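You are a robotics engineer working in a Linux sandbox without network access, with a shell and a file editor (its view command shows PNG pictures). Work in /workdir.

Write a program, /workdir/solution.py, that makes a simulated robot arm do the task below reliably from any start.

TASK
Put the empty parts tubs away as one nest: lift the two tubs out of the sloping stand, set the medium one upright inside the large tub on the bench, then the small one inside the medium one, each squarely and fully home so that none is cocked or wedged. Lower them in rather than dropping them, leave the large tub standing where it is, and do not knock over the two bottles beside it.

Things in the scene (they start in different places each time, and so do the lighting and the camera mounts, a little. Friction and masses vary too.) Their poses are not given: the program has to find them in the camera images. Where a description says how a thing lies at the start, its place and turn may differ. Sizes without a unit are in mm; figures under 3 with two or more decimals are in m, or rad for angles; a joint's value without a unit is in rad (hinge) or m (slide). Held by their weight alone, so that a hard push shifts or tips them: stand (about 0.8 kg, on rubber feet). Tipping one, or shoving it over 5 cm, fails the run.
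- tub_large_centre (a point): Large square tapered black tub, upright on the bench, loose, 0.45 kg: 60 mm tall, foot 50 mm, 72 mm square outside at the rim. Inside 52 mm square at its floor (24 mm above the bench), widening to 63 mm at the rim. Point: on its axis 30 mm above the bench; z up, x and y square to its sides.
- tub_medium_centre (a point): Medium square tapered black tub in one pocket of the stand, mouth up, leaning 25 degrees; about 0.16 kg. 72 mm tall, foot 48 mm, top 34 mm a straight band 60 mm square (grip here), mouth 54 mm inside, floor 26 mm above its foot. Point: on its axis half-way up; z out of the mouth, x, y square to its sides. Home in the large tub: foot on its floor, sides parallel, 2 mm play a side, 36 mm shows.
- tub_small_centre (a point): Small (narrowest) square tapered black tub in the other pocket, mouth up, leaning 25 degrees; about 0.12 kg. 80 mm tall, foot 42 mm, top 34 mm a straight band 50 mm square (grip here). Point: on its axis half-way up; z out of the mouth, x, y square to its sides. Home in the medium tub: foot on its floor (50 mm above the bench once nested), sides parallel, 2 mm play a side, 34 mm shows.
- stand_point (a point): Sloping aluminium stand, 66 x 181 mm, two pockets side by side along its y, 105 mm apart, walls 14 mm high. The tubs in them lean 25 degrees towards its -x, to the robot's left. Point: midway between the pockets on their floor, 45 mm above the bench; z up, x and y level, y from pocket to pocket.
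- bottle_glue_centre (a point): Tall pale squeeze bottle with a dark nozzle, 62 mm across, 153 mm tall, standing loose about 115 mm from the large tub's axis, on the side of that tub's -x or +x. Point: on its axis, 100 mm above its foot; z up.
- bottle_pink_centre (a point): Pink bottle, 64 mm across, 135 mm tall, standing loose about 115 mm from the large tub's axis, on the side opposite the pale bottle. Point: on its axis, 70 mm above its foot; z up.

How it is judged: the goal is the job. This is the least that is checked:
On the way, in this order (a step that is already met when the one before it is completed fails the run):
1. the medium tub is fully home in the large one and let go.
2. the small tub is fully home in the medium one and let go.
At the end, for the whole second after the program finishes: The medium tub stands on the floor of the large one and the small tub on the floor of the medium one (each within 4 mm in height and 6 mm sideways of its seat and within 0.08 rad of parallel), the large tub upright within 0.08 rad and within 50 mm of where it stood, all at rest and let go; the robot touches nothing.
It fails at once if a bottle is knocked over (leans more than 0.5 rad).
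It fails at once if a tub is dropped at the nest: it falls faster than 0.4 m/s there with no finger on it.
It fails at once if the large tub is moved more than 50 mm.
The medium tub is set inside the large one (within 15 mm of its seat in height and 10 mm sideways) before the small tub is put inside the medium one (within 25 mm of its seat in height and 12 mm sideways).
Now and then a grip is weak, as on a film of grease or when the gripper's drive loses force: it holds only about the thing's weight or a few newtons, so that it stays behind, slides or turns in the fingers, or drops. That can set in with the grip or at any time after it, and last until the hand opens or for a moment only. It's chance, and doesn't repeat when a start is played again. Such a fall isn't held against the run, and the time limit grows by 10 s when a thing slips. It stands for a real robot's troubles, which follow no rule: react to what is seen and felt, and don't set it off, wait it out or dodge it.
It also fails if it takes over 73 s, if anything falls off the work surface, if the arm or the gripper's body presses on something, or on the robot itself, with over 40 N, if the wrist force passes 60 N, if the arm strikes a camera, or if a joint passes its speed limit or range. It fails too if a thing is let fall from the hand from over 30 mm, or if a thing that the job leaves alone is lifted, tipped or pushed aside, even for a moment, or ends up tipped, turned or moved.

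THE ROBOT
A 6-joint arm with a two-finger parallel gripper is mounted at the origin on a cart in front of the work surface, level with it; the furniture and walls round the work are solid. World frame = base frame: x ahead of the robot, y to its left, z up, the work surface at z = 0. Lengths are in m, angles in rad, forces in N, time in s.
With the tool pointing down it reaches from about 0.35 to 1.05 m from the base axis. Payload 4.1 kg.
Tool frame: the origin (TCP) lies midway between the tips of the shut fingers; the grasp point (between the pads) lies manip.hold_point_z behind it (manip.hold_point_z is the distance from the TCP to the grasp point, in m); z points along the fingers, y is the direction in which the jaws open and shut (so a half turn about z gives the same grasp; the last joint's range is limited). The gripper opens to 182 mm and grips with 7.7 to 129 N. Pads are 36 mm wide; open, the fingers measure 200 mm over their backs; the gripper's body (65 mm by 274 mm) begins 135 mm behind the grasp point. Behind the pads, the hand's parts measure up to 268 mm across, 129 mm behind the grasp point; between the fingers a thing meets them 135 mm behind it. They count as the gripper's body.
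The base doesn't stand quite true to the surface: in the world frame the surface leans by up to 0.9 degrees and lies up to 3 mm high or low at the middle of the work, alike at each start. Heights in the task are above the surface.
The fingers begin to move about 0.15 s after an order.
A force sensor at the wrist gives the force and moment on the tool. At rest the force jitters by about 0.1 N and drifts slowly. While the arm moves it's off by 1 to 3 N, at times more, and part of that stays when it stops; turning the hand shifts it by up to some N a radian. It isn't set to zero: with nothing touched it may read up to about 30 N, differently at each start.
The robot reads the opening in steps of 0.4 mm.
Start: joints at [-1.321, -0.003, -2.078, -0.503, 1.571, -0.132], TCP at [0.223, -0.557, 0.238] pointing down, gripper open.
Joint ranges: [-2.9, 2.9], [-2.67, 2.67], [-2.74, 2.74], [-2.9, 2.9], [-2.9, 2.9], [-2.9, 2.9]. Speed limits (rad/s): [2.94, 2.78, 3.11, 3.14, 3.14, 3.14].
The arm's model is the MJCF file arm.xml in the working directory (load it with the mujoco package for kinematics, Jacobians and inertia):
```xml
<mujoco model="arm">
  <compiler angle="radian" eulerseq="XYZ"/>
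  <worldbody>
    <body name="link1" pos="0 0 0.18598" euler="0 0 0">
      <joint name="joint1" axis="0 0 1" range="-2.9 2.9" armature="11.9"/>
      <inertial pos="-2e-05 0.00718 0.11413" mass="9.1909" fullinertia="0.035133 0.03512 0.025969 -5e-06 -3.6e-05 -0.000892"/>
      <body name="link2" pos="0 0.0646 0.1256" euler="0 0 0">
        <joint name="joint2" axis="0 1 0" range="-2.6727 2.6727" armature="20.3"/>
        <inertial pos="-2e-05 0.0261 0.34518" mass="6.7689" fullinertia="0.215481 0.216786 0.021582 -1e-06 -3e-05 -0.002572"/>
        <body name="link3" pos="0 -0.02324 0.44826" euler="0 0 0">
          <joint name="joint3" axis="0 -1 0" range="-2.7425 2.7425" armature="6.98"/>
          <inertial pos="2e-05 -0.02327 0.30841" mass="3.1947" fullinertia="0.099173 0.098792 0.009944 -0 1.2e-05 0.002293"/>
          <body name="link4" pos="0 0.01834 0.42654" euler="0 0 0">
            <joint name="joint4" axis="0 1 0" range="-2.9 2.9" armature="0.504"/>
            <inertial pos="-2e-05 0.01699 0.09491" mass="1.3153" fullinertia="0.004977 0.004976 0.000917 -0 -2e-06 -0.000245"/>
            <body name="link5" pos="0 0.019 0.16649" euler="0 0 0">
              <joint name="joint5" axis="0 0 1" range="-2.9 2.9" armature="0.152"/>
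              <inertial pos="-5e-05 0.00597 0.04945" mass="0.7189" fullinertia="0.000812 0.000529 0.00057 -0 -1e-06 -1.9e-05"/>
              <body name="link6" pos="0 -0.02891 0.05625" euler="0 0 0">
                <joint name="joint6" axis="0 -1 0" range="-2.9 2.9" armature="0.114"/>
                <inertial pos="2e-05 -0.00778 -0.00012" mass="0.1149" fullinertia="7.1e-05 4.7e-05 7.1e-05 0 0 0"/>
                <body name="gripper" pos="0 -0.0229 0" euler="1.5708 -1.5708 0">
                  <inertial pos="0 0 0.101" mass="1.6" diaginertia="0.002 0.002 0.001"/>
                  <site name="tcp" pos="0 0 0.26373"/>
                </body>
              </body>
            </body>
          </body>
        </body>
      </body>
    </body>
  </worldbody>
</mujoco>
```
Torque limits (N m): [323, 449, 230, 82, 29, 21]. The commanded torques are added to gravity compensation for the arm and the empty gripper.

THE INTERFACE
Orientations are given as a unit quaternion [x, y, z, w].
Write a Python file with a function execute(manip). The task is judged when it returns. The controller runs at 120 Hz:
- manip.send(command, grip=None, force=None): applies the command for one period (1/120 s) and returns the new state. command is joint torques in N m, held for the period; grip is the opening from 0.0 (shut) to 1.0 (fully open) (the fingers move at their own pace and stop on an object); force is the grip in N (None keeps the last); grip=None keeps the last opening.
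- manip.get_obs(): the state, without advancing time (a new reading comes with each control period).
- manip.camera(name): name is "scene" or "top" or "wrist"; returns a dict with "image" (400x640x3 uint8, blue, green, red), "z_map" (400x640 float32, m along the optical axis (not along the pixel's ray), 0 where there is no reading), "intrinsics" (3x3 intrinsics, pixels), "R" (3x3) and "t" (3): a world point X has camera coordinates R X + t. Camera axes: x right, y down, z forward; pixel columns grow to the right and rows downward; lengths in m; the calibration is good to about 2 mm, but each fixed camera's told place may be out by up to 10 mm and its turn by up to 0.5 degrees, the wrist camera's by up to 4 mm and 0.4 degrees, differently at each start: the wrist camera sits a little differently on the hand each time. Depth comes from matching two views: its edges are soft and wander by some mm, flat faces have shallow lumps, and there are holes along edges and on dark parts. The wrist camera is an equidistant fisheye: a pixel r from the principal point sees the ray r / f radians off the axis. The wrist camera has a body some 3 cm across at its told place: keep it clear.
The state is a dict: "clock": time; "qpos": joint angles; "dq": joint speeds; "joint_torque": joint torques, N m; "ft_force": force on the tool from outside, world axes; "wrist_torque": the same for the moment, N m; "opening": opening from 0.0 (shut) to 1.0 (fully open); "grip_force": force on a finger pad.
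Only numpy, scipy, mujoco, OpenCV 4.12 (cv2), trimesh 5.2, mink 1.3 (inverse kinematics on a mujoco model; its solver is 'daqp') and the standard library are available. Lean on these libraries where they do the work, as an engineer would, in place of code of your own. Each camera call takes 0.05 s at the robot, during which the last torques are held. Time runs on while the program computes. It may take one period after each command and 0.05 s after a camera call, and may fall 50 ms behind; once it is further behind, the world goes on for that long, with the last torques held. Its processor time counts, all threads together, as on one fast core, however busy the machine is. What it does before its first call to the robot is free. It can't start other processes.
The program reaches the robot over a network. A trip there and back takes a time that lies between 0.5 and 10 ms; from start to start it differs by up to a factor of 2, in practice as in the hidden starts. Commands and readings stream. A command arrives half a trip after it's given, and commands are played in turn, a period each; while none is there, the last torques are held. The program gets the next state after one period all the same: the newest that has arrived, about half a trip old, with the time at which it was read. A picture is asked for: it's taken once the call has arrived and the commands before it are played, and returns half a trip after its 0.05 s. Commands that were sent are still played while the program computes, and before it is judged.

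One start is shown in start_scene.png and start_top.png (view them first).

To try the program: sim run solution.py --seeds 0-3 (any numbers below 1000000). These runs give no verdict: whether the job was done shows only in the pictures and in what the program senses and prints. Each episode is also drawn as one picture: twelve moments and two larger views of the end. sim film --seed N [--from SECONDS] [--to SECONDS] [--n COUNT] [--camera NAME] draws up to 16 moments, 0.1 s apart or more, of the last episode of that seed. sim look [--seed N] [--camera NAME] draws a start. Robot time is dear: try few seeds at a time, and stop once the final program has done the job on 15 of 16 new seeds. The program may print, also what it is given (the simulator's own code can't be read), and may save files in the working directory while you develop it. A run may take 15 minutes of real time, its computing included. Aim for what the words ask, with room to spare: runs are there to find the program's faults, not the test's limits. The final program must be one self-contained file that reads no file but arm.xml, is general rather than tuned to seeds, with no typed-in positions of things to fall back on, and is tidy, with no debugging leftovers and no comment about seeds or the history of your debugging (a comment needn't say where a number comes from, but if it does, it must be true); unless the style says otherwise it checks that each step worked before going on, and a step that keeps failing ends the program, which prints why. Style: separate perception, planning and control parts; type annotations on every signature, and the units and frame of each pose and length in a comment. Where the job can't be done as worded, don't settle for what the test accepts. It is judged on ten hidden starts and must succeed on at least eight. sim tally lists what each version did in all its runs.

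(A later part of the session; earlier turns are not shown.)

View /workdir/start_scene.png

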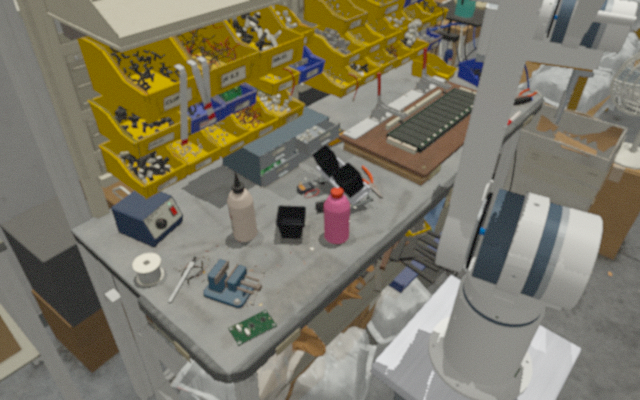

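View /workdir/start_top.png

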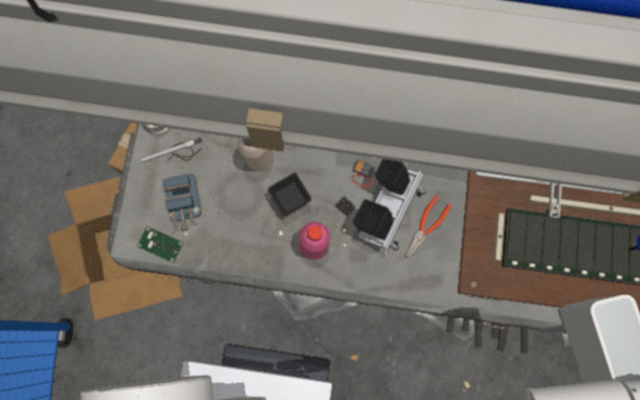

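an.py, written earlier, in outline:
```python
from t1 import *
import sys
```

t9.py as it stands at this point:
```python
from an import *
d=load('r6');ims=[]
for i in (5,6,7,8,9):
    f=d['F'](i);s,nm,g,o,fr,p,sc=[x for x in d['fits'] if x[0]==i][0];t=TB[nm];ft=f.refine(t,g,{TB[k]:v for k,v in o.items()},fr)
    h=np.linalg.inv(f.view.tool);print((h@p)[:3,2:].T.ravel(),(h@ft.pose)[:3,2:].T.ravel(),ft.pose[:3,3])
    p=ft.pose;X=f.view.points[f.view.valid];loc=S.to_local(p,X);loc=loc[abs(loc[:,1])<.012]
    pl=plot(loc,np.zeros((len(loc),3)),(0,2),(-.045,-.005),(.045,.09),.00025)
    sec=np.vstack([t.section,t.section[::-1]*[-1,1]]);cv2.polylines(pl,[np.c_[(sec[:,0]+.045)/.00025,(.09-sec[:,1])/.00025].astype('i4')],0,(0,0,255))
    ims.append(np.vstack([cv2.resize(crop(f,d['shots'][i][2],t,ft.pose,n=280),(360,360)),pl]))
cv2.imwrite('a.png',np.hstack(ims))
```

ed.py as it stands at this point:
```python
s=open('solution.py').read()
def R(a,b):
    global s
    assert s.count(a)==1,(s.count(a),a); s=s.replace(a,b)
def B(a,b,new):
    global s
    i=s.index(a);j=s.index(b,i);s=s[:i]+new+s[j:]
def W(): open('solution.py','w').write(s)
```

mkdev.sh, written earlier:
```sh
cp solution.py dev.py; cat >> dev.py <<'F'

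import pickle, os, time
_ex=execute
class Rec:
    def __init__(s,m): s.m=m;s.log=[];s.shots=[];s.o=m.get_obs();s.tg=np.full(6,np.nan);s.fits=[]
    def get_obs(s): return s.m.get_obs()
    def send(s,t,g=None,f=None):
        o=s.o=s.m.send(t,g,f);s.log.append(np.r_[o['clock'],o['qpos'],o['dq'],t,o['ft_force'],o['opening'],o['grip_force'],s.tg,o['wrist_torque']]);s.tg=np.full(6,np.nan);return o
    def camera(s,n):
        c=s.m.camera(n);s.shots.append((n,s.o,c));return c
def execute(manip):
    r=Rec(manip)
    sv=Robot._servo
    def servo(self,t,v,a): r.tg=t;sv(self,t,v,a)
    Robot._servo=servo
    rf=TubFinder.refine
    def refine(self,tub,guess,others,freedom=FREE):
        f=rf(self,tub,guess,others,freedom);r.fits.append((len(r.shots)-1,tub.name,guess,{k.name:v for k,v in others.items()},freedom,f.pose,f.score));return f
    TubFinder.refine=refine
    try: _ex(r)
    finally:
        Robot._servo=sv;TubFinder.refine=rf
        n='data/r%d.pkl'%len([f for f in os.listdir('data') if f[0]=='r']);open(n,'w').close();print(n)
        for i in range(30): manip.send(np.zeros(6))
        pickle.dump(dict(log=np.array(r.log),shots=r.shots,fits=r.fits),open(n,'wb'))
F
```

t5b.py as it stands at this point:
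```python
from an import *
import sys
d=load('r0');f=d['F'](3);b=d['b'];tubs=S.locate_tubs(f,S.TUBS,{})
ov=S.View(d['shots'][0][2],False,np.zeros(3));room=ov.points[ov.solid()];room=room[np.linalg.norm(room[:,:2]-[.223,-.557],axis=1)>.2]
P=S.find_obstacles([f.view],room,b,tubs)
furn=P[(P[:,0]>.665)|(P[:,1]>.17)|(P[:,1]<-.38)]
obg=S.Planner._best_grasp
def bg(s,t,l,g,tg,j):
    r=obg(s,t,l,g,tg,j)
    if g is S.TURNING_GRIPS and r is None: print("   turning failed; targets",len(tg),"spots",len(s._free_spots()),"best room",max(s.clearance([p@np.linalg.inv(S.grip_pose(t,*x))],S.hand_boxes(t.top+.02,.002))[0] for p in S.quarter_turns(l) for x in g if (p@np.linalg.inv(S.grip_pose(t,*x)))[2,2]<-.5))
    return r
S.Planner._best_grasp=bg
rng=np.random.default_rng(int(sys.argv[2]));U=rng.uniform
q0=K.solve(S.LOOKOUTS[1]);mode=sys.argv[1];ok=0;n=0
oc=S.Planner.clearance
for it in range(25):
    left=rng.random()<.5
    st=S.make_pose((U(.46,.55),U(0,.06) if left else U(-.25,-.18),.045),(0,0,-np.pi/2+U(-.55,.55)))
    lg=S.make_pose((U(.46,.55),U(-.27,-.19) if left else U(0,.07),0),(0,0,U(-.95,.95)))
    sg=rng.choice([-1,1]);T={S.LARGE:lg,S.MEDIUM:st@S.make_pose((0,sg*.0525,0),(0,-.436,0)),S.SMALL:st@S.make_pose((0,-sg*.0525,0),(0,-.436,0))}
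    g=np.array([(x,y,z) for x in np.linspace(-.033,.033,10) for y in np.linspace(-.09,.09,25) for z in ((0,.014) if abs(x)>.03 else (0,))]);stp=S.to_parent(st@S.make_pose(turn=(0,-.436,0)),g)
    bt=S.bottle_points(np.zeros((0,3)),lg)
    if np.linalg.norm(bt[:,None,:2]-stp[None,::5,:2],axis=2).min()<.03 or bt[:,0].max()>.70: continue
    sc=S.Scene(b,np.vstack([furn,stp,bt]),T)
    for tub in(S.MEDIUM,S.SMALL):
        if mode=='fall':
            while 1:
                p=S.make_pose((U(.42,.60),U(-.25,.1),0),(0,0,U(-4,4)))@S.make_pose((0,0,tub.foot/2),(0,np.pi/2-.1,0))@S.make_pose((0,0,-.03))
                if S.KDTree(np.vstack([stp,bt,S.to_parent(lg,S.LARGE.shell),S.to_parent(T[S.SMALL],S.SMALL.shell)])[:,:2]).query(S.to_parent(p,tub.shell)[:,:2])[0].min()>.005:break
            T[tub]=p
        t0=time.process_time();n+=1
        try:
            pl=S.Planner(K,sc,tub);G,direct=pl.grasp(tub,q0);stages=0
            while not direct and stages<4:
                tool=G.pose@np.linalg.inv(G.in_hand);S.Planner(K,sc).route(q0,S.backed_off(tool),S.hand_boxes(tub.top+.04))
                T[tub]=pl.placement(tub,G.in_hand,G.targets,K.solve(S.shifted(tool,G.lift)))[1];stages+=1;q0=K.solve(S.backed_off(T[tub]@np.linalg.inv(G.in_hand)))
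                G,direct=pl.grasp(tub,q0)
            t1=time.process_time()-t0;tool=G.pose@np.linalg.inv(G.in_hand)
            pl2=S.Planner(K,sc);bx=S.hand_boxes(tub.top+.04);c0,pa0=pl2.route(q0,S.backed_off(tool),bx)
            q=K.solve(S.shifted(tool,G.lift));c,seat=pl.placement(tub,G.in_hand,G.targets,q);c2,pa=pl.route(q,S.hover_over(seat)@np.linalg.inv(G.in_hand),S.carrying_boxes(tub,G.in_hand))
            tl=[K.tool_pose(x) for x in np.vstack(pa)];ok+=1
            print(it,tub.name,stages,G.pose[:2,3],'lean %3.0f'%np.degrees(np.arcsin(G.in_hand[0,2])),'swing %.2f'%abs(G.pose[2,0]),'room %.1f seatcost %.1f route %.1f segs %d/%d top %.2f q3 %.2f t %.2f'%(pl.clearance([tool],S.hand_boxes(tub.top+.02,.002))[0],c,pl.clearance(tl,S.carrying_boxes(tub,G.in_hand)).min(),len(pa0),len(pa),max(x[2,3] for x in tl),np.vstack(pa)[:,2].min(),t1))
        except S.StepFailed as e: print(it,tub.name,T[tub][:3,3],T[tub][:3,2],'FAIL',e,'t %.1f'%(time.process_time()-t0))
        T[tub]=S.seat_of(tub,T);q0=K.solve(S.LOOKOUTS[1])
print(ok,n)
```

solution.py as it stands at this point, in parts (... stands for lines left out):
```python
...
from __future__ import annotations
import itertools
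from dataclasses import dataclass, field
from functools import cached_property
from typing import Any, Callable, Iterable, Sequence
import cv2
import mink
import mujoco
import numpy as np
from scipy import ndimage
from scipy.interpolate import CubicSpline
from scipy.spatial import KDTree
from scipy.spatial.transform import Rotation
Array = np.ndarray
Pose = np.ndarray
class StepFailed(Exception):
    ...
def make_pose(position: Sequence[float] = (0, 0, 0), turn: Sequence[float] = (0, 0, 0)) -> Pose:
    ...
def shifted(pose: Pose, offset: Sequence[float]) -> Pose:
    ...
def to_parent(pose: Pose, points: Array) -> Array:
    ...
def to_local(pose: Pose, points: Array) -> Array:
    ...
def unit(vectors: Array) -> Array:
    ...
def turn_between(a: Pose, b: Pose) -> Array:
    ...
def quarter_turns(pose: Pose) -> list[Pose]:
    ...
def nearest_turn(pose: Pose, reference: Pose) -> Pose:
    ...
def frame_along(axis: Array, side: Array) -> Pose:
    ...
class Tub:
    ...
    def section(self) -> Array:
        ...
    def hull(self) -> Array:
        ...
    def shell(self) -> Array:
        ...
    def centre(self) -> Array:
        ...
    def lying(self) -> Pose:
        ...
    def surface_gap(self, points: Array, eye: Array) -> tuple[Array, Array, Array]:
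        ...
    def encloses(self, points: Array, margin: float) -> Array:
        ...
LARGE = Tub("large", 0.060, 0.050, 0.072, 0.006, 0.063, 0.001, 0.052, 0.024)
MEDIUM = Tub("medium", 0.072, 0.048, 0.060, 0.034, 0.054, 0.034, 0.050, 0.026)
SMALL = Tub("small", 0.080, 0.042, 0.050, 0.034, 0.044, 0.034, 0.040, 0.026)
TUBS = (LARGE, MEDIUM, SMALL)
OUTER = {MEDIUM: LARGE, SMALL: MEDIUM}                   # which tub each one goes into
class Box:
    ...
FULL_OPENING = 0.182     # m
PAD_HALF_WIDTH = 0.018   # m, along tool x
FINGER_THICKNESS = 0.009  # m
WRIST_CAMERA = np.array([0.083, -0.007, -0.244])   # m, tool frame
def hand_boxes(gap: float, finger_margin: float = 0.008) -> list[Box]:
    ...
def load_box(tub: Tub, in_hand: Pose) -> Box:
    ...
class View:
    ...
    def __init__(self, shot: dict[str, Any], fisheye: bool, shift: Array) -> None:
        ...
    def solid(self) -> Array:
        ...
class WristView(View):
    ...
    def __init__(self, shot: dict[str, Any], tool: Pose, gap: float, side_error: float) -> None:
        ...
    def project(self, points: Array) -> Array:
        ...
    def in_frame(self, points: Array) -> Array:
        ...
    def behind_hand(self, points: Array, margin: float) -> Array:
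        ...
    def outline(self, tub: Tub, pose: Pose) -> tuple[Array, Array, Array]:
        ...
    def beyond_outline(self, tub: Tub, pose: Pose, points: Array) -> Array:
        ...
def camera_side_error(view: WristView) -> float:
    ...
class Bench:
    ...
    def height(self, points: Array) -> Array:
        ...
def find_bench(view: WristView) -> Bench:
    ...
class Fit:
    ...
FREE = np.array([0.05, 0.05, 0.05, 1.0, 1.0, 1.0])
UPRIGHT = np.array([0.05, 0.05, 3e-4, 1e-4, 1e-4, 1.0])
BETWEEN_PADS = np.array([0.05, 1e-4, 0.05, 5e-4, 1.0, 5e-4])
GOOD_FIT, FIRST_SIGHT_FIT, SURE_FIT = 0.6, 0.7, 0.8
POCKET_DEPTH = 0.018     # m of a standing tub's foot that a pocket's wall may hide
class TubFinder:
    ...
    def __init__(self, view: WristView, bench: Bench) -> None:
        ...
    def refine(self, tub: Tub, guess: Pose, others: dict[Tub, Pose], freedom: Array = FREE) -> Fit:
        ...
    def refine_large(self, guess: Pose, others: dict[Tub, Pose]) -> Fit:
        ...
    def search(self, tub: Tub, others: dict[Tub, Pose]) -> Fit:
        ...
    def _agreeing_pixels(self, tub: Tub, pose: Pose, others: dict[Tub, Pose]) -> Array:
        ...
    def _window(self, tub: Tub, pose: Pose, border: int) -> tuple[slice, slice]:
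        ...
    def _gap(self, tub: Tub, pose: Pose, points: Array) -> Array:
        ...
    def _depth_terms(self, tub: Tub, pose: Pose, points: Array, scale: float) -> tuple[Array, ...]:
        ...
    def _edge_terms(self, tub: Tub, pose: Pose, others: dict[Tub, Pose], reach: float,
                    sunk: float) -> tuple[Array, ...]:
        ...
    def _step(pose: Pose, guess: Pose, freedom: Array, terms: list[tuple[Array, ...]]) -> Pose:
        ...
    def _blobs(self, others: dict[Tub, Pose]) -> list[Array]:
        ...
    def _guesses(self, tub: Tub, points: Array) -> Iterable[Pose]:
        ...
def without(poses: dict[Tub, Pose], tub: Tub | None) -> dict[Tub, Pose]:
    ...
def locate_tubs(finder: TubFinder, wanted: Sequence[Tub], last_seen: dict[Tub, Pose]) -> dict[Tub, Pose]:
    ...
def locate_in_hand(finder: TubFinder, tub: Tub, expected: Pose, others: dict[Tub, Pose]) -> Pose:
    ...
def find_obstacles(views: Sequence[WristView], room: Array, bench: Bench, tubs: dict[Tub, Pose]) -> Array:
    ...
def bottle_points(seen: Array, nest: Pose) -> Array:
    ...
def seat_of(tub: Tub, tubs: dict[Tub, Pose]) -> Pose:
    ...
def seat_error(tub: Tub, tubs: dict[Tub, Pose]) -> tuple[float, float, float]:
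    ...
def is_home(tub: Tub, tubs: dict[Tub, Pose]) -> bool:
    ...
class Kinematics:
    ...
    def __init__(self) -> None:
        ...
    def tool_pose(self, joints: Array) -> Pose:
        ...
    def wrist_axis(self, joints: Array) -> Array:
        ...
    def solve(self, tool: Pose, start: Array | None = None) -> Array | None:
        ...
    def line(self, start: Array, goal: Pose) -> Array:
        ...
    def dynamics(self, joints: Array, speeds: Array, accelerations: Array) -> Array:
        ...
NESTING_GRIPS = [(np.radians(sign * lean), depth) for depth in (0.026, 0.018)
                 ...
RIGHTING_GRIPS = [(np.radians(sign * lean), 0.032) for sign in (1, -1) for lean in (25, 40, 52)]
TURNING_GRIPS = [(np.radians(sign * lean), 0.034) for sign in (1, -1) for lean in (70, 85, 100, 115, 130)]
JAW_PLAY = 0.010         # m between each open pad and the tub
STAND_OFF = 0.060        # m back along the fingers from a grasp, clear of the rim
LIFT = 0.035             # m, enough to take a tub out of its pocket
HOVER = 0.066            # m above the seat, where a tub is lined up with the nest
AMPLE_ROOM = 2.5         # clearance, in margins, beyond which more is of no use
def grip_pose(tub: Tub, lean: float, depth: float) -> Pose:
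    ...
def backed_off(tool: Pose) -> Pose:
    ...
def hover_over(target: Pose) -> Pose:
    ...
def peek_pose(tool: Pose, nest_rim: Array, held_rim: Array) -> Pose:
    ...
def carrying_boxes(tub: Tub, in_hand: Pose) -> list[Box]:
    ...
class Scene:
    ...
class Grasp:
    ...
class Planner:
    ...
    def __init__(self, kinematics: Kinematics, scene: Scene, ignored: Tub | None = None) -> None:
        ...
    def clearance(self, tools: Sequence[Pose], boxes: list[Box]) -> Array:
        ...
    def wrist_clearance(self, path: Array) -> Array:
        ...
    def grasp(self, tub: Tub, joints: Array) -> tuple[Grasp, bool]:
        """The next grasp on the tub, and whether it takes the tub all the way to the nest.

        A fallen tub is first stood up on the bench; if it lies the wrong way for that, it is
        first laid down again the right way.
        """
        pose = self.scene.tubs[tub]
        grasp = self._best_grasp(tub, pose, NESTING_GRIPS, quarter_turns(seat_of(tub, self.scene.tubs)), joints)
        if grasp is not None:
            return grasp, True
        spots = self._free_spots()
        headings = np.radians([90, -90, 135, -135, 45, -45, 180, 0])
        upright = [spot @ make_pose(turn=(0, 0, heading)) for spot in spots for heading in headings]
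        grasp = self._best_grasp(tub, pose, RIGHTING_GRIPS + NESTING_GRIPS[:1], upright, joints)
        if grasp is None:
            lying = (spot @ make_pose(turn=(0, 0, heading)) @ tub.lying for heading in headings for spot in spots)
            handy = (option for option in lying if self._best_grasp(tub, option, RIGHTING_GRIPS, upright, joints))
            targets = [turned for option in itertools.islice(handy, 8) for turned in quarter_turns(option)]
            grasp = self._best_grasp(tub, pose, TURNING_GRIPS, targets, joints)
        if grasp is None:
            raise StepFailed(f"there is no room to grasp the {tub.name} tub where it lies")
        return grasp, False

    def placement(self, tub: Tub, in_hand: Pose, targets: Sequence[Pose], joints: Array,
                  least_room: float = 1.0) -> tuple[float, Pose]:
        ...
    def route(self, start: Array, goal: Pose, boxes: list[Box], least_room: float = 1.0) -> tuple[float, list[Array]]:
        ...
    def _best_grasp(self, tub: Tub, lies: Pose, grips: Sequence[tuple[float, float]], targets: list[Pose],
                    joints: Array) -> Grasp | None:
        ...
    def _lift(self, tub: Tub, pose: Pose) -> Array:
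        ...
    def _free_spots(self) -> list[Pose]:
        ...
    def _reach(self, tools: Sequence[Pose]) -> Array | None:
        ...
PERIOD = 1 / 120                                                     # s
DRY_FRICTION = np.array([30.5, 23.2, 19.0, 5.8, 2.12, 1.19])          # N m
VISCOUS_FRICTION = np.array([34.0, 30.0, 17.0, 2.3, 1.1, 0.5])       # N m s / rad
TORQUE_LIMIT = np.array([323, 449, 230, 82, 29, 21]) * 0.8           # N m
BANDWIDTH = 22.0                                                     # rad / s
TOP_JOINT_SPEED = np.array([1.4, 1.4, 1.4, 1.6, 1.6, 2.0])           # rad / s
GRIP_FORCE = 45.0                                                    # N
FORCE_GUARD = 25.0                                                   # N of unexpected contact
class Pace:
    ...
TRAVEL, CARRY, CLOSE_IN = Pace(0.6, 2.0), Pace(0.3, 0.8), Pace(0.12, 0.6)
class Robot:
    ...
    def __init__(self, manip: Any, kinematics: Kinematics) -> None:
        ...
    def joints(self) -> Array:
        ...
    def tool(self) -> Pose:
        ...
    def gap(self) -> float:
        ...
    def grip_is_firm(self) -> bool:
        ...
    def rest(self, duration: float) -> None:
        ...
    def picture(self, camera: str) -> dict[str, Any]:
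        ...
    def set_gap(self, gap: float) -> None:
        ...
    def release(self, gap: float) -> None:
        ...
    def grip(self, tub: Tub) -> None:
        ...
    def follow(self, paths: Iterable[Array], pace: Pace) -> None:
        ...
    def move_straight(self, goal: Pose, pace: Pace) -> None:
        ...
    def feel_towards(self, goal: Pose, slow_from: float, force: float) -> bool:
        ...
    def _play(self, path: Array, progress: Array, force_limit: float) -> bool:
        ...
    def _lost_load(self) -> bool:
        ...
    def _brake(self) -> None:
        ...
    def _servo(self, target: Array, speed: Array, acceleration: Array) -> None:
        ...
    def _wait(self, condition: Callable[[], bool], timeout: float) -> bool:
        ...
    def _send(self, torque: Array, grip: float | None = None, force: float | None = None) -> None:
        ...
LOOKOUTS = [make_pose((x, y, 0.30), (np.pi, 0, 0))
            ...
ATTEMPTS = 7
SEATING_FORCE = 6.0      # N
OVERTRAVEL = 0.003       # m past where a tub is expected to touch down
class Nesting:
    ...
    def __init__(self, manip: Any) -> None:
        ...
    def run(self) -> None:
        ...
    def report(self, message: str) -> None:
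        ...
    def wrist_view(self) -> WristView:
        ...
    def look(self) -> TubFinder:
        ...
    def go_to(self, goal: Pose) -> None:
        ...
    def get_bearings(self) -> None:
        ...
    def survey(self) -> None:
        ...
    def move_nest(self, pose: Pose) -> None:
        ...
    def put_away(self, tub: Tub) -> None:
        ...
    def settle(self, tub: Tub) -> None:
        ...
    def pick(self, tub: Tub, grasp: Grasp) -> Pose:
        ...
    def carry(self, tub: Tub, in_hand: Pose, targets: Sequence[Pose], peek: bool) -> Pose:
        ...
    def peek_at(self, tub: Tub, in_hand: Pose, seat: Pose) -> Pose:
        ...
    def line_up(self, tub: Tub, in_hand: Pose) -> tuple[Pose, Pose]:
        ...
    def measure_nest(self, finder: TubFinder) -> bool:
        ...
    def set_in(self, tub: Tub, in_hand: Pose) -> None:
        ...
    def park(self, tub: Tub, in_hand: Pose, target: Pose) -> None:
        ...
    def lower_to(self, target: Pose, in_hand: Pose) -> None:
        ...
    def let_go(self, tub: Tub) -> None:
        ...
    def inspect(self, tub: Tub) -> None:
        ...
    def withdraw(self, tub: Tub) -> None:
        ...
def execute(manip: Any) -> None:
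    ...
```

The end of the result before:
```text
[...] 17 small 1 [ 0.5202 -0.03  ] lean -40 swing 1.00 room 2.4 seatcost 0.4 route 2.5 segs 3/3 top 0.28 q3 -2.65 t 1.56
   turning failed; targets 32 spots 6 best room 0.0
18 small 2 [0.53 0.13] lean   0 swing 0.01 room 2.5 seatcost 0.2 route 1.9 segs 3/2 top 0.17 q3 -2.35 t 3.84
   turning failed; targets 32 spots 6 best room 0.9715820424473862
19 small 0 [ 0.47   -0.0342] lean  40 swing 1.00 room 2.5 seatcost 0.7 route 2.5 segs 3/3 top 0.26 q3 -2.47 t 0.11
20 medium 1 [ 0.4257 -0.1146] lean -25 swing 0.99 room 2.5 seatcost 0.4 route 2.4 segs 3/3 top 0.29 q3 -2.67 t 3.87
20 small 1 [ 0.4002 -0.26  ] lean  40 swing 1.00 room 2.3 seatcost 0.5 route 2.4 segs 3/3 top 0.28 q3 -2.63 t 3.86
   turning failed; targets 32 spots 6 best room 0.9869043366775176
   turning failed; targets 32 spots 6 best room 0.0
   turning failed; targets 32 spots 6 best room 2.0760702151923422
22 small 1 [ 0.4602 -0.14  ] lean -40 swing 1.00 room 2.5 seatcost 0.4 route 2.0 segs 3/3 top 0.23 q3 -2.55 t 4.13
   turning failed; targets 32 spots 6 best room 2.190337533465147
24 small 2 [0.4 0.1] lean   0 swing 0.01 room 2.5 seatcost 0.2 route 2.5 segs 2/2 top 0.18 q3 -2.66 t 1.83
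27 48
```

```bash
cd /workdir; export OMP_NUM_THREADS=1 OPENBLAS_NUM_THREADS=1; sed -i 's/islice(handy, 8)/islice(handy, 6)/' solution.py
cat > t9.py <<'E'
from an import *
ims=[]
for r,i in (('r7',5),('r7',10),('r6',5),('r1',9),('r3',4)):
    d=load(r);f=d['F'](i);s,nm,g,o,fr,p,sc=max([x for x in d['fits'] if x[0]==i and x[1]!='large'],key=lambda x:x[6]);t=TB[nm];p=g
    for k in range(4):
        ft=f.refine(t,p,{TB[k]:v for k,v in o.items()},S.FREE);p=ft.pose;print('%.1f'%np.degrees(np.arccos(p[:3,2]@d['b'].pose[:3,2])),end=' ')
    print((np.linalg.inv(f.view.tool)@p)[:3,2]);X=f.view.points[f.view.valid];loc=S.to_local(p,X);pls=[]
    for ax in(0,1):
        l=loc[abs(loc[:,1-ax])<.012]
        pl=plot(l,np.zeros((len(l),3)),(ax,2),(-.045,-.005),(.045,.09),.00025)
        sec=np.vstack([t.section,t.section[::-1]*[-1,1]]);cv2.polylines(pl,[np.c_[(sec[:,0]+.045)/.00025,(.09-sec[:,1])/.00025].astype('i4')],0,(0,0,255));pls.append(pl)
    ims.append(np.vstack([cv2.resize(crop(f,d['shots'][i][2],t,ft.pose,n=200),(360,360))]+pls))
cv2.imwrite('a.png',np.hstack(ims))
E
python t9.py
python - <<'E'
s=open('t5b.py').read()
s=s.replace("    return r\nS.Planner._best","""    if g is S.TURNING_GRIPS and r is None:
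        for p in S.quarter_turns(l):
          for x in g:
            ih=S.grip_pose(t,*x);tool=p@np.linalg.inv(ih)
            if tool[2,2]>-.5: continue
            tools=[S.shifted(tool,s._lift(t,l)),tool,S.backed_off(tool)];rm=s.clearance(tools,S.hand_boxes(t.top+.02,.002))
            if rm[1]<1: continue
            q=s._reach(tools);m=''
            if q is not None:
                try: tt=s.placement(t,ih,tg,q)[1];s.route(q,S.hover_over(tt)@np.linalg.inv(ih),S.carrying_boxes(t,ih))
                except S.StepFailed as e:m=e
            print('      ',round(np.degrees(x[0])),rm,q is not None,K.solve(tool),m)
    return r\nS.Planner._best""")
open('t5c.py','w').write(s)
E
python t5c.py fall 1 | grep -E "^   |FAIL" | cut -c1-170
```

View /workdir/a.png

```text
22.0 22.0 22.0 22.0 [-0.1677  0.0235 -0.9856]
24.0 24.0 24.0 24.0 [ 0.0129  0.0049 -0.9999]
25.7 25.7 25.7 25.7 [-0.3395  0.0172 -0.9405]
26.7 26.7 26.7 26.7 [ 0.0403 -0.0121 -0.9991]
22.7 22.6 22.6 22.6 [-0.0799 -0.3712 -0.9251]
   turning failed; targets 24 spots 6 best room 0.5748746240149546
0 small [ 0.5037 -0.0849  0.018 ] [-0.9723 -0.2112  0.0998] FAIL there is no room to grasp the small tub where it lies t 3.4
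   turning failed; targets 24 spots 6 best room 0.0
1 medium [ 0.5891 -0.0296  0.021 ] [-0.9758 -0.1945  0.0998] FAIL there is no room to grasp the medium tub where it lies t 2.8
   turning failed; targets 24 spots 6 best room 2.5
       85 [2.3842 2.5    2.5   ] True [-0.2467  0.2819 -2.5078 -1.2108  1.5805  0.8706] there is no clear route
       100 [2.5    2.2326 2.5   ] True [-0.3614  0.2591 -2.3715 -0.8577  1.7578  0.7369] there is no clear route
       -85 [2.3842 2.5    2.5   ] True [-0.2468  0.2819 -2.5078 -1.2108  1.5805 -2.271 ] there is no clear route
       -100 [2.5    2.2326 2.5   ] True [-0.3614  0.2591 -2.3715 -0.8577  1.7578 -2.4047] there is no clear route
1 small [ 0.5248 -0.098   0.018 ] [-0.4359  0.8945  0.0998] FAIL there is no room to grasp the small tub where it lies t 3.0
   turning failed; targets 24 spots 6 best room 1.6282366141467322
       115 [2.5   1.464 2.5  ] False [-0.1882  0.894  -2.595  -2.4163  1.3627 -2.7785] 
       -115 [2.5    1.6282 2.5   ] False [-0.1882  0.894  -2.595  -2.4163  1.3627  0.363 ] 
8 medium [ 0.4958 -0.0584  0.021 ] [ 0.8188 -0.5653  0.0998] FAIL there is no room to grasp the medium tub where it lies t 5.0
   turning failed; targets 24 spots 6 best room 0.0
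8 small [0.4954 0.0982 0.018 ] [ 0.9396 -0.3275  0.0998] FAIL there is no room to grasp the small tub where it lies t 6.8
   turning failed; targets 24 spots 6 best room 0.0
9 medium [0.4648 0.0722 0.021 ] [-0.6668  0.7385  0.0998] FAIL there is no room to grasp the medium tub where it lies t 6.1
   turning failed; targets 24 spots 6 best room 0.0
9 small [ 0.4918 -0.0675  0.018 ] [-0.7623  0.6395  0.0998] FAIL there is no room to grasp the small tub where it lies t 7.4
   turning failed; targets 24 spots 6 best room 0.0
10 medium [ 0.4795 -0.0622  0.021 ] [ 0.981  -0.1661  0.0998] FAIL there is no room to grasp the medium tub where it lies t 3.1
   turning failed; targets 24 spots 6 best room 2.5
       100 [2.5 2.5 2.5] False None 
       115 [2.5    2.2208 2.5   ] False None 
       -100 [2.5 2.5 2.5] True [-0.2528  0.5422 -2.6379 -1.8763  1.6354 -0.2318] there is no room for the hand to set the small tub down
       -115 [2.5    2.2208 2.5   ] False [-0.3048  1.0119 -2.6782 -2.6368  1.7187 -0.2533] 
10 small [ 0.4579 -0.0315  0.018 ] [ 0.9949 -0.0123  0.0998] FAIL there is no room to grasp the small tub where it lies t 1.8
   turning failed; targets 24 spots 6 best room 0.9660326326668602
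11 medium [ 0.4225 -0.0814  0.021 ] [ 0.8805 -0.4635  0.0998] FAIL there is no room to grasp the medium tub where it lies t 2.2
   turning failed; targets 24 spots 6 best room 0.33426730878909033
13 small [ 0.4761 -0.0508  0.018 ] [-0.8482  0.5201  0.0998] FAIL there is no room to grasp the small tub where it lies t 1.9
15 medium [0.6035 0.0731 0.021 ] [-0.6112 -0.7852  0.0998] FAIL there is no clear route t 6.0
   turning failed; targets 24 spots 6 best room 0.0
15 small [0.5396 0.0518 0.018 ] [-0.6627  0.7422  0.0998] FAIL there is no room to grasp the small tub where it lies t 2.4
   turning failed; targets 24 spots 6 best room 0.9916527423456075
16 medium [ 0.5492 -0.1804  0.021 ] [0.5263 0.8444 0.0998] FAIL there is no room to grasp the medium tub where it lies t 3.3
   turning failed; targets 24 spots 6 best room 2.0457305823947505
       115 [2.5    2.0457 2.5   ] False None 
       -115 [2.5    2.0457 2.5   ] False None 
17 medium [ 0.4492 -0.0163  0.021 ] [0.948  0.3024 0.0998] FAIL there is no room to grasp the medium tub where it lies t 1.1
   turning failed; targets 24 spots 6 best room 0.0
18 medium [0.6198 0.0826 0.021 ] [-0.8644  0.4928  0.0998] FAIL there is no room to grasp the medium tub where it lies t 5.4
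   turning failed; targets 24 spots 6 best room 0.9715820424473862
19 medium [ 0.5705 -0.1029  0.021 ] [-0.6622  0.7427  0.0998] FAIL there is no room to grasp the medium tub where it lies t 1.5
   turning failed; targets 24 spots 6 best room 0.9869043366775176
21 medium [ 0.5789 -0.1745  0.021 ] [-0.736  -0.6696  0.0998] FAIL there is no room to grasp the medium tub where it lies t 4.2
   turning failed; targets 24 spots 6 best room 0.0
21 small [ 0.4304 -0.0473  0.018 ] [0.9666 0.2361 0.0998] FAIL there is no room to grasp the small tub where it lies t 3.5
   turning failed; targets 24 spots 6 best room 2.0760702151923422
       70 [0.5802 2.0761 0.    ] True [-0.4301  0.416  -2.1988 -0.9514  1.8023 -1.9553] 
       85 [0.5644 1.8758 0.    ] True [-0.304   0.423  -2.2416 -1.0969  1.5585 -1.8184] 
       100 [0.7822 1.5976 0.    ] True [-0.17    0.4649 -2.2544 -1.1804  1.2981 -1.6888] 
       -70 [0.5802 2.0761 0.    ] True [-0.4301  0.416  -2.1988 -0.9514  1.8023  1.1863] 
       -85 [0.5644 1.8758 0.    ] True [-0.304   0.423  -2.2416 -1.0969  1.5585  1.3232] 
       -100 [0.7822 1.5976 0.    ] True [-0.17    0.4649 -2.2544 -1.1804  1.2981  1.4528] 
22 medium [ 0.6014 -0.0537  0.021 ] [-0.0561 -0.9934  0.0998] FAIL there is no room to grasp the medium tub where it lies t 0.7
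   turning failed; targets 24 spots 6 best room 2.190337533465147
       85 [0.6841 2.1903 0.    ] True [-0.3709  0.4224 -2.2427 -1.0975  1.5585 -1.8244] 
       100 [1.0823 1.8428 0.    ] True [-0.237   0.4649 -2.2567 -1.1843  1.2983 -1.695 ] there is no clear route
       -85 [0.6841 2.1903 0.    ] True [-0.3709  0.4224 -2.2427 -1.0975  1.5585  1.3172] there is no clear route
       -100 [1.0823 1.8428 0.    ] True [-0.237   0.4648 -2.2567 -1.1843  1.2983  1.4466] there is no clear route
24 medium [ 0.5958 -0.0936  0.021 ] [-0.1165 -0.9882  0.0998] FAIL there is no room to grasp the medium tub where it lies t 3.0
```

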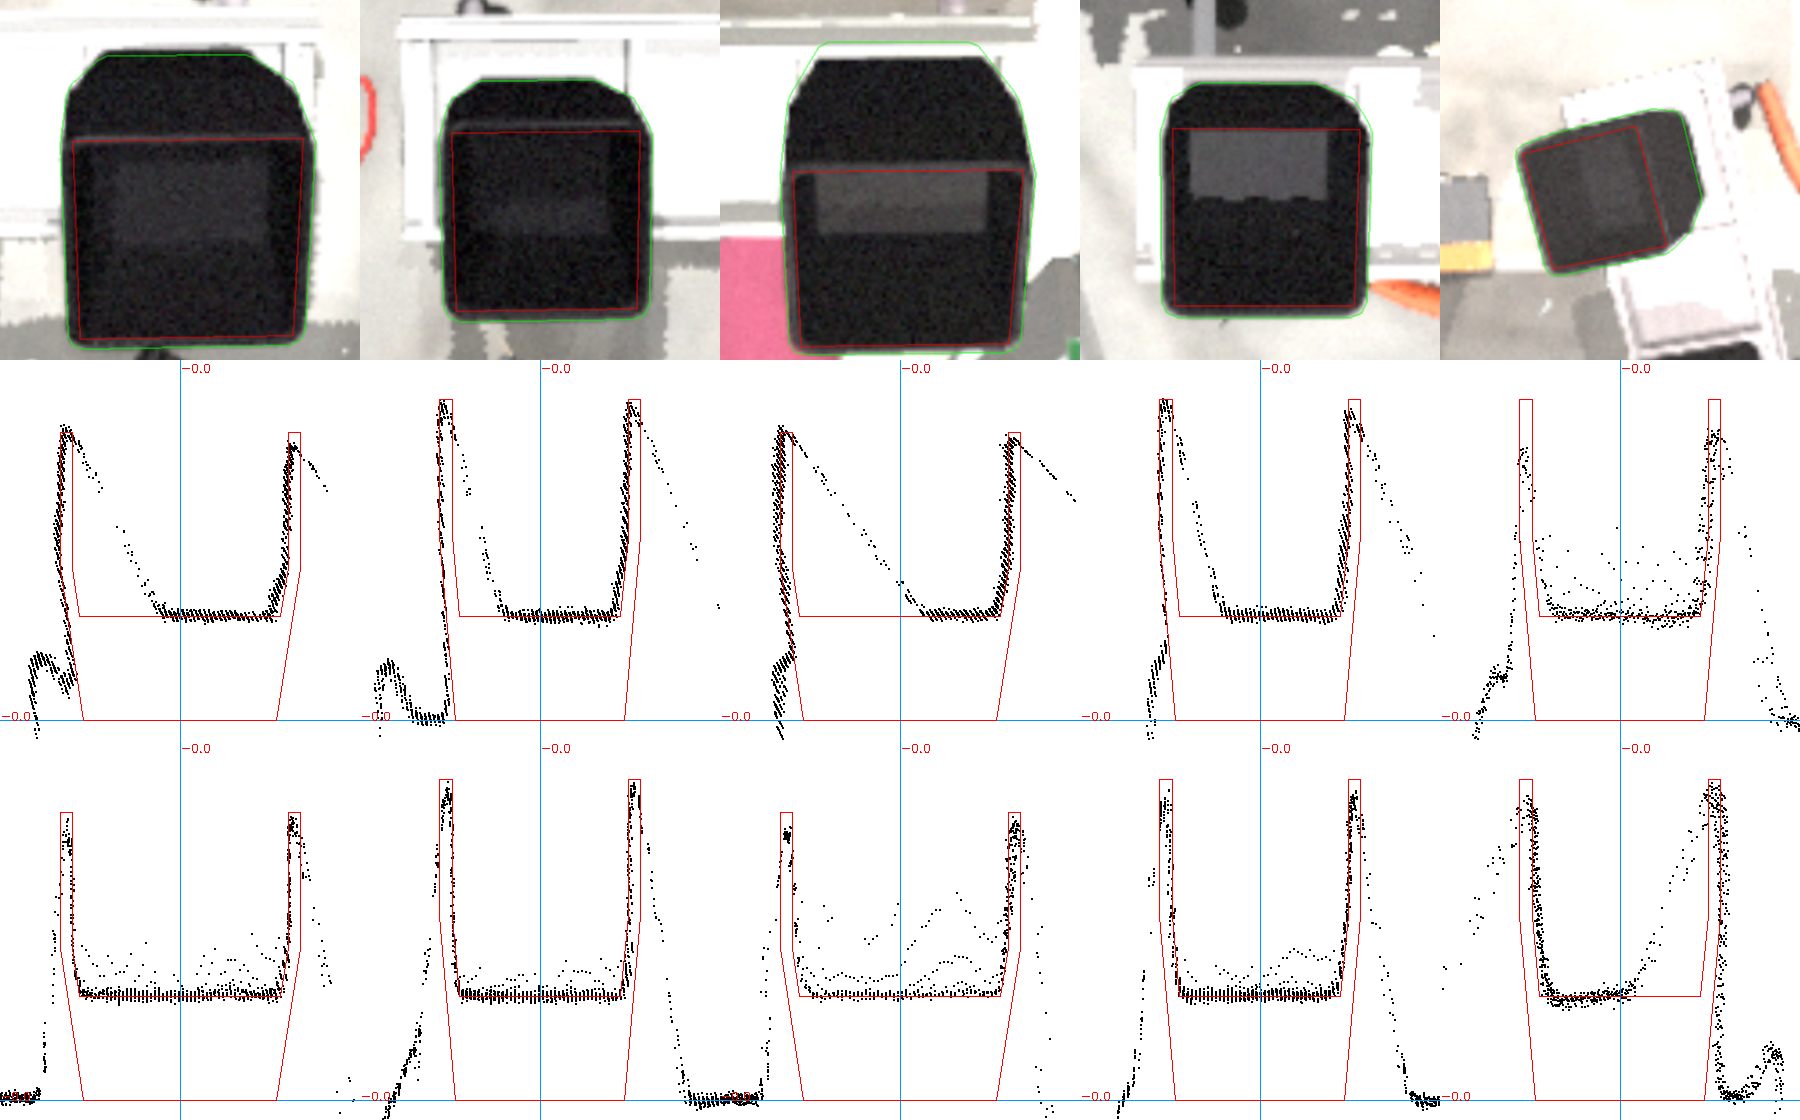

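```bash
cd /workdir; python - <<'E'
from ed import *
R("grasp = self._best_grasp(tub, pose, TURNING_GRIPS, targets, joints)","grasp = self._best_grasp(tub, pose, TURNING_GRIPS, targets, joints, least_room=0.6)")
R("                    joints: Array) -> Grasp | None:","                    joints: Array, least_room: float = 1.0) -> Grasp | None:")
R("if room >= 1 and cost < best_cost else None","if room >= least_room and cost < best_cost else None")
W()
E
sh mkdev.sh; cp dev.py devdrop.py; cat >> devdrop.py <<'E'

_ex2=execute
def execute(manip):
    rng=np.random.default_rng(int(abs(manip.get_obs()['ft_force'][0])*10));st=dict(which=[MEDIUM,SMALL][rng.integers(2)],share=rng.uniform(.15,.95),armed=False,n=0)
    car=Nesting.carry;snd=Robot._send
    def carry(self,tub,*a,**k):
        if tub is st['which'] and not st['armed']:
            st.update(armed=True,a=self.robot.tool[:2,3],b=self.scene.tubs[LARGE][:2,3])
        return car(self,tub,*a,**k)
    def _send(self,t,grip=None,force=None):
        if st['armed'] and st['n']<30 and (st['n'] or np.linalg.norm(self.tool[:2,3]-st['a'])>st['share']*(np.linalg.norm(st['b']-st['a'])-.04)):
            st['n']+=1
            if st['n']==1: grip=(st['which'].top+.003)/FULL_OPENING;print('DROP',st['which'].name,round(self.state['clock'],1),self.tool[:3,3])
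            if st['n']==30: grip=0.
        snd(self,t,grip,force)
    Nesting.carry=carry;Robot._send=_send
    try:_ex2(manip)
    finally: Nesting.carry=car;Robot._send=snd
E
tail -n 19 devdrop.py > droptail.txt; sim run dev.py --seeds 1-1; sim run dev.py --seeds 7-9;  sim run devdrop.py --seeds 10-13
```

```text
seed 1: ran (30.7 s, 1.47 s of it while the program computed)
  peaks (forces smoothed over 0.04 s; joint_speed as a share of its limit): {'wrist_N': 9.61, 'joint_speed': 0.64}
  printed:
     15.1 s  the medium tub is home: +0.1 mm in height, 1.0 mm sideways, 0.008 rad off parallel
     29.1 s  the small tub is home: -0.7 mm in height, 0.4 mm sideways, 0.009 rad off parallel
    data/r8.pkl
seed 1 drawn, picture: /workdir/pics/film_12_1.png
1 run
seed 7: ran (43.79 s, 11.2 s of it while the program computed)
  peaks (forces smoothed over 0.04 s; joint_speed as a share of its limit): {'wrist_N': 6.26, 'joint_speed': 0.64}
  printed:
     13.5 s  the medium tub is not seen between the fingers; looking again
     18.4 s  there is no room to grasp the medium tub where it lies; looking again
     34.3 s  the medium tub cannot be lined up with the nest; looking again
     41.8 s  giving up: the large tub cannot be found
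    data/r11.pkl
seed 8: ran (26.13 s, 1.13 s of it while the program computed)
  peaks (forces smoothed over 0.04 s; joint_speed as a share of its limit): {'wrist_N': 8.77, 'joint_speed': 0.64}
  printed:
     14.4 s  the medium tub is home: +0.0 mm in height, 0.8 mm sideways, 0.010 rad off parallel
     24.6 s  the small tub is home: -1.2 mm in height, 0.5 mm sideways, 0.028 rad off parallel
    data/r9.pkl
seed 9: ran (43.93 s, 1.97 s of it while the program computed)
  peaks (forces smoothed over 0.04 s; joint_speed as a share of its limit): {'wrist_N': 8.9, 'joint_speed': 0.64}
  printed:
     14.5 s  the medium tub is home: -0.1 mm in height, 0.5 mm sideways, 0.017 rad off parallel
     26.7 s  the small tub cannot be lined up with the nest; looking again
     42.4 s  the small tub is home: -0.1 mm in height, 1.0 mm sideways, 0.018 rad off parallel
    data/r10.pkl
seed 7 drawn, picture: /workdir/pics/film_15_7.png
seed 8 drawn, picture: /workdir/pics/film_15_8.png
seed 9 drawn, picture: /workdir/pics/film_15_9.png
3 run
seed 10: ran (34.99 s, 1.42 s of it while the program computed)
  peaks (forces smoothed over 0.04 s; joint_speed as a share of its limit): {'wrist_N': 5.9, 'joint_speed': 0.64}
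  printed:
    DROP medium 9.2 [ 0.48154843 -0.10709724  0.12458657]
      9.8 s  the medium tub slipped out of the fingers; looking again
      9.9 s  the medium tub slipped out of the fingers
     23.5 s  the medium tub is home: +0.0 mm in height, 0.3 mm sideways, 0.008 rad off parallel
     33.4 s  the small tub is home: +0.2 mm in height, 0.8 mm sideways, 0.012 rad off parallel
    data/r12.pkl
seed 11: ran (38.03 s, 2.73 s of it while the program computed)
  peaks (forces smoothed over 0.04 s; joint_speed as a share of its limit): {'wrist_N': 5.23, 'joint_speed': 0.65}
  printed:
     15.4 s  the medium tub is home: -0.1 mm in height, 0.7 mm sideways, 0.018 rad off parallel
    DROP small 21.8 [ 0.51714796 -0.07788373  0.18673767]
     22.3 s  the small tub slipped out of the fingers; looking again
     22.4 s  the small tub slipped out of the fingers
     36.5 s  the small tub is home: -0.3 mm in height, 1.3 mm sideways, 0.014 rad off parallel
    data/r13.pkl
seed 12: ran (64.1 s, 23.28 s of it while the program computed)
  peaks (forces smoothed over 0.04 s; joint_speed as a share of its limit): {'wrist_N': 12.68, 'joint_speed': 0.64}
  printed:
     16.8 s  the medium tub cannot be lined up with the nest; looking again
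     23.7 s  the medium tub is home: -0.2 mm in height, 2.1 mm sideways, 0.018 rad off parallel
    DROP small 29.0 [0.48483361 0.01811772 0.16762457]
     29.6 s  the small tub slipped out of the fingers; looking again
     29.7 s  the small tub slipped out of the fingers
     32.4 s  there is no room to grasp the small tub where it lies; looking again
     37.3 s  there is no room to grasp the small tub where it lies; looking again
     42.4 s  there is no room to grasp the small tub where it lies; looking again
     49.2 s  there is no room to grasp the small tub where it lies; looking again
     53.5 s  there is no room to grasp the small tub where it lies; looking again
     58.2 s  there is no room to grasp the small tub where it lies; looking again
     62.4 s  giving up: the small tub is not home after 7 attempts
    data/r15.pkl
seed 13: ran (54.91 s, 17.77 s of it while the program computed)
  peaks (forces smoothed over 0.04 s; joint_speed as a share of its limit): {'wrist_N': 12.31, 'joint_speed': 0.64}
  printed:
     17.6 s  the medium tub is home: -0.2 mm in height, 1.0 mm sideways, 0.019 rad off parallel
    DROP small 24.6 [ 0.47970305 -0.03991691  0.16535118]
     25.1 s  the small tub slipped out of the fingers; looking again
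     25.2 s  the small tub slipped out of the fingers
     28.7 s  there is no room to grasp the small tub where it lies; looking again
     33.6 s  there is no room to grasp the small tub where it lies; looking again
     37.1 s  there is no room to grasp the small tub where it lies; looking again
     40.9 s  there is no room to grasp the small tub where it lies; looking again
     44.2 s  there is no room to grasp the small tub where it lies; looking again
     49.0 s  there is no room to grasp the small tub where it lies; looking again
     53.2 s  giving up: the small tub is not home after 7 attempts
    data/r14.pkl
seed 10 drawn, picture: /workdir/pics/film_19_10.png
seed 11 drawn, picture: /workdir/pics/film_19_11.png
seed 12 drawn, picture: /workdir/pics/film_19_12.png
seed 13 drawn, picture: /workdir/pics/film_19_13.png
4 run
```

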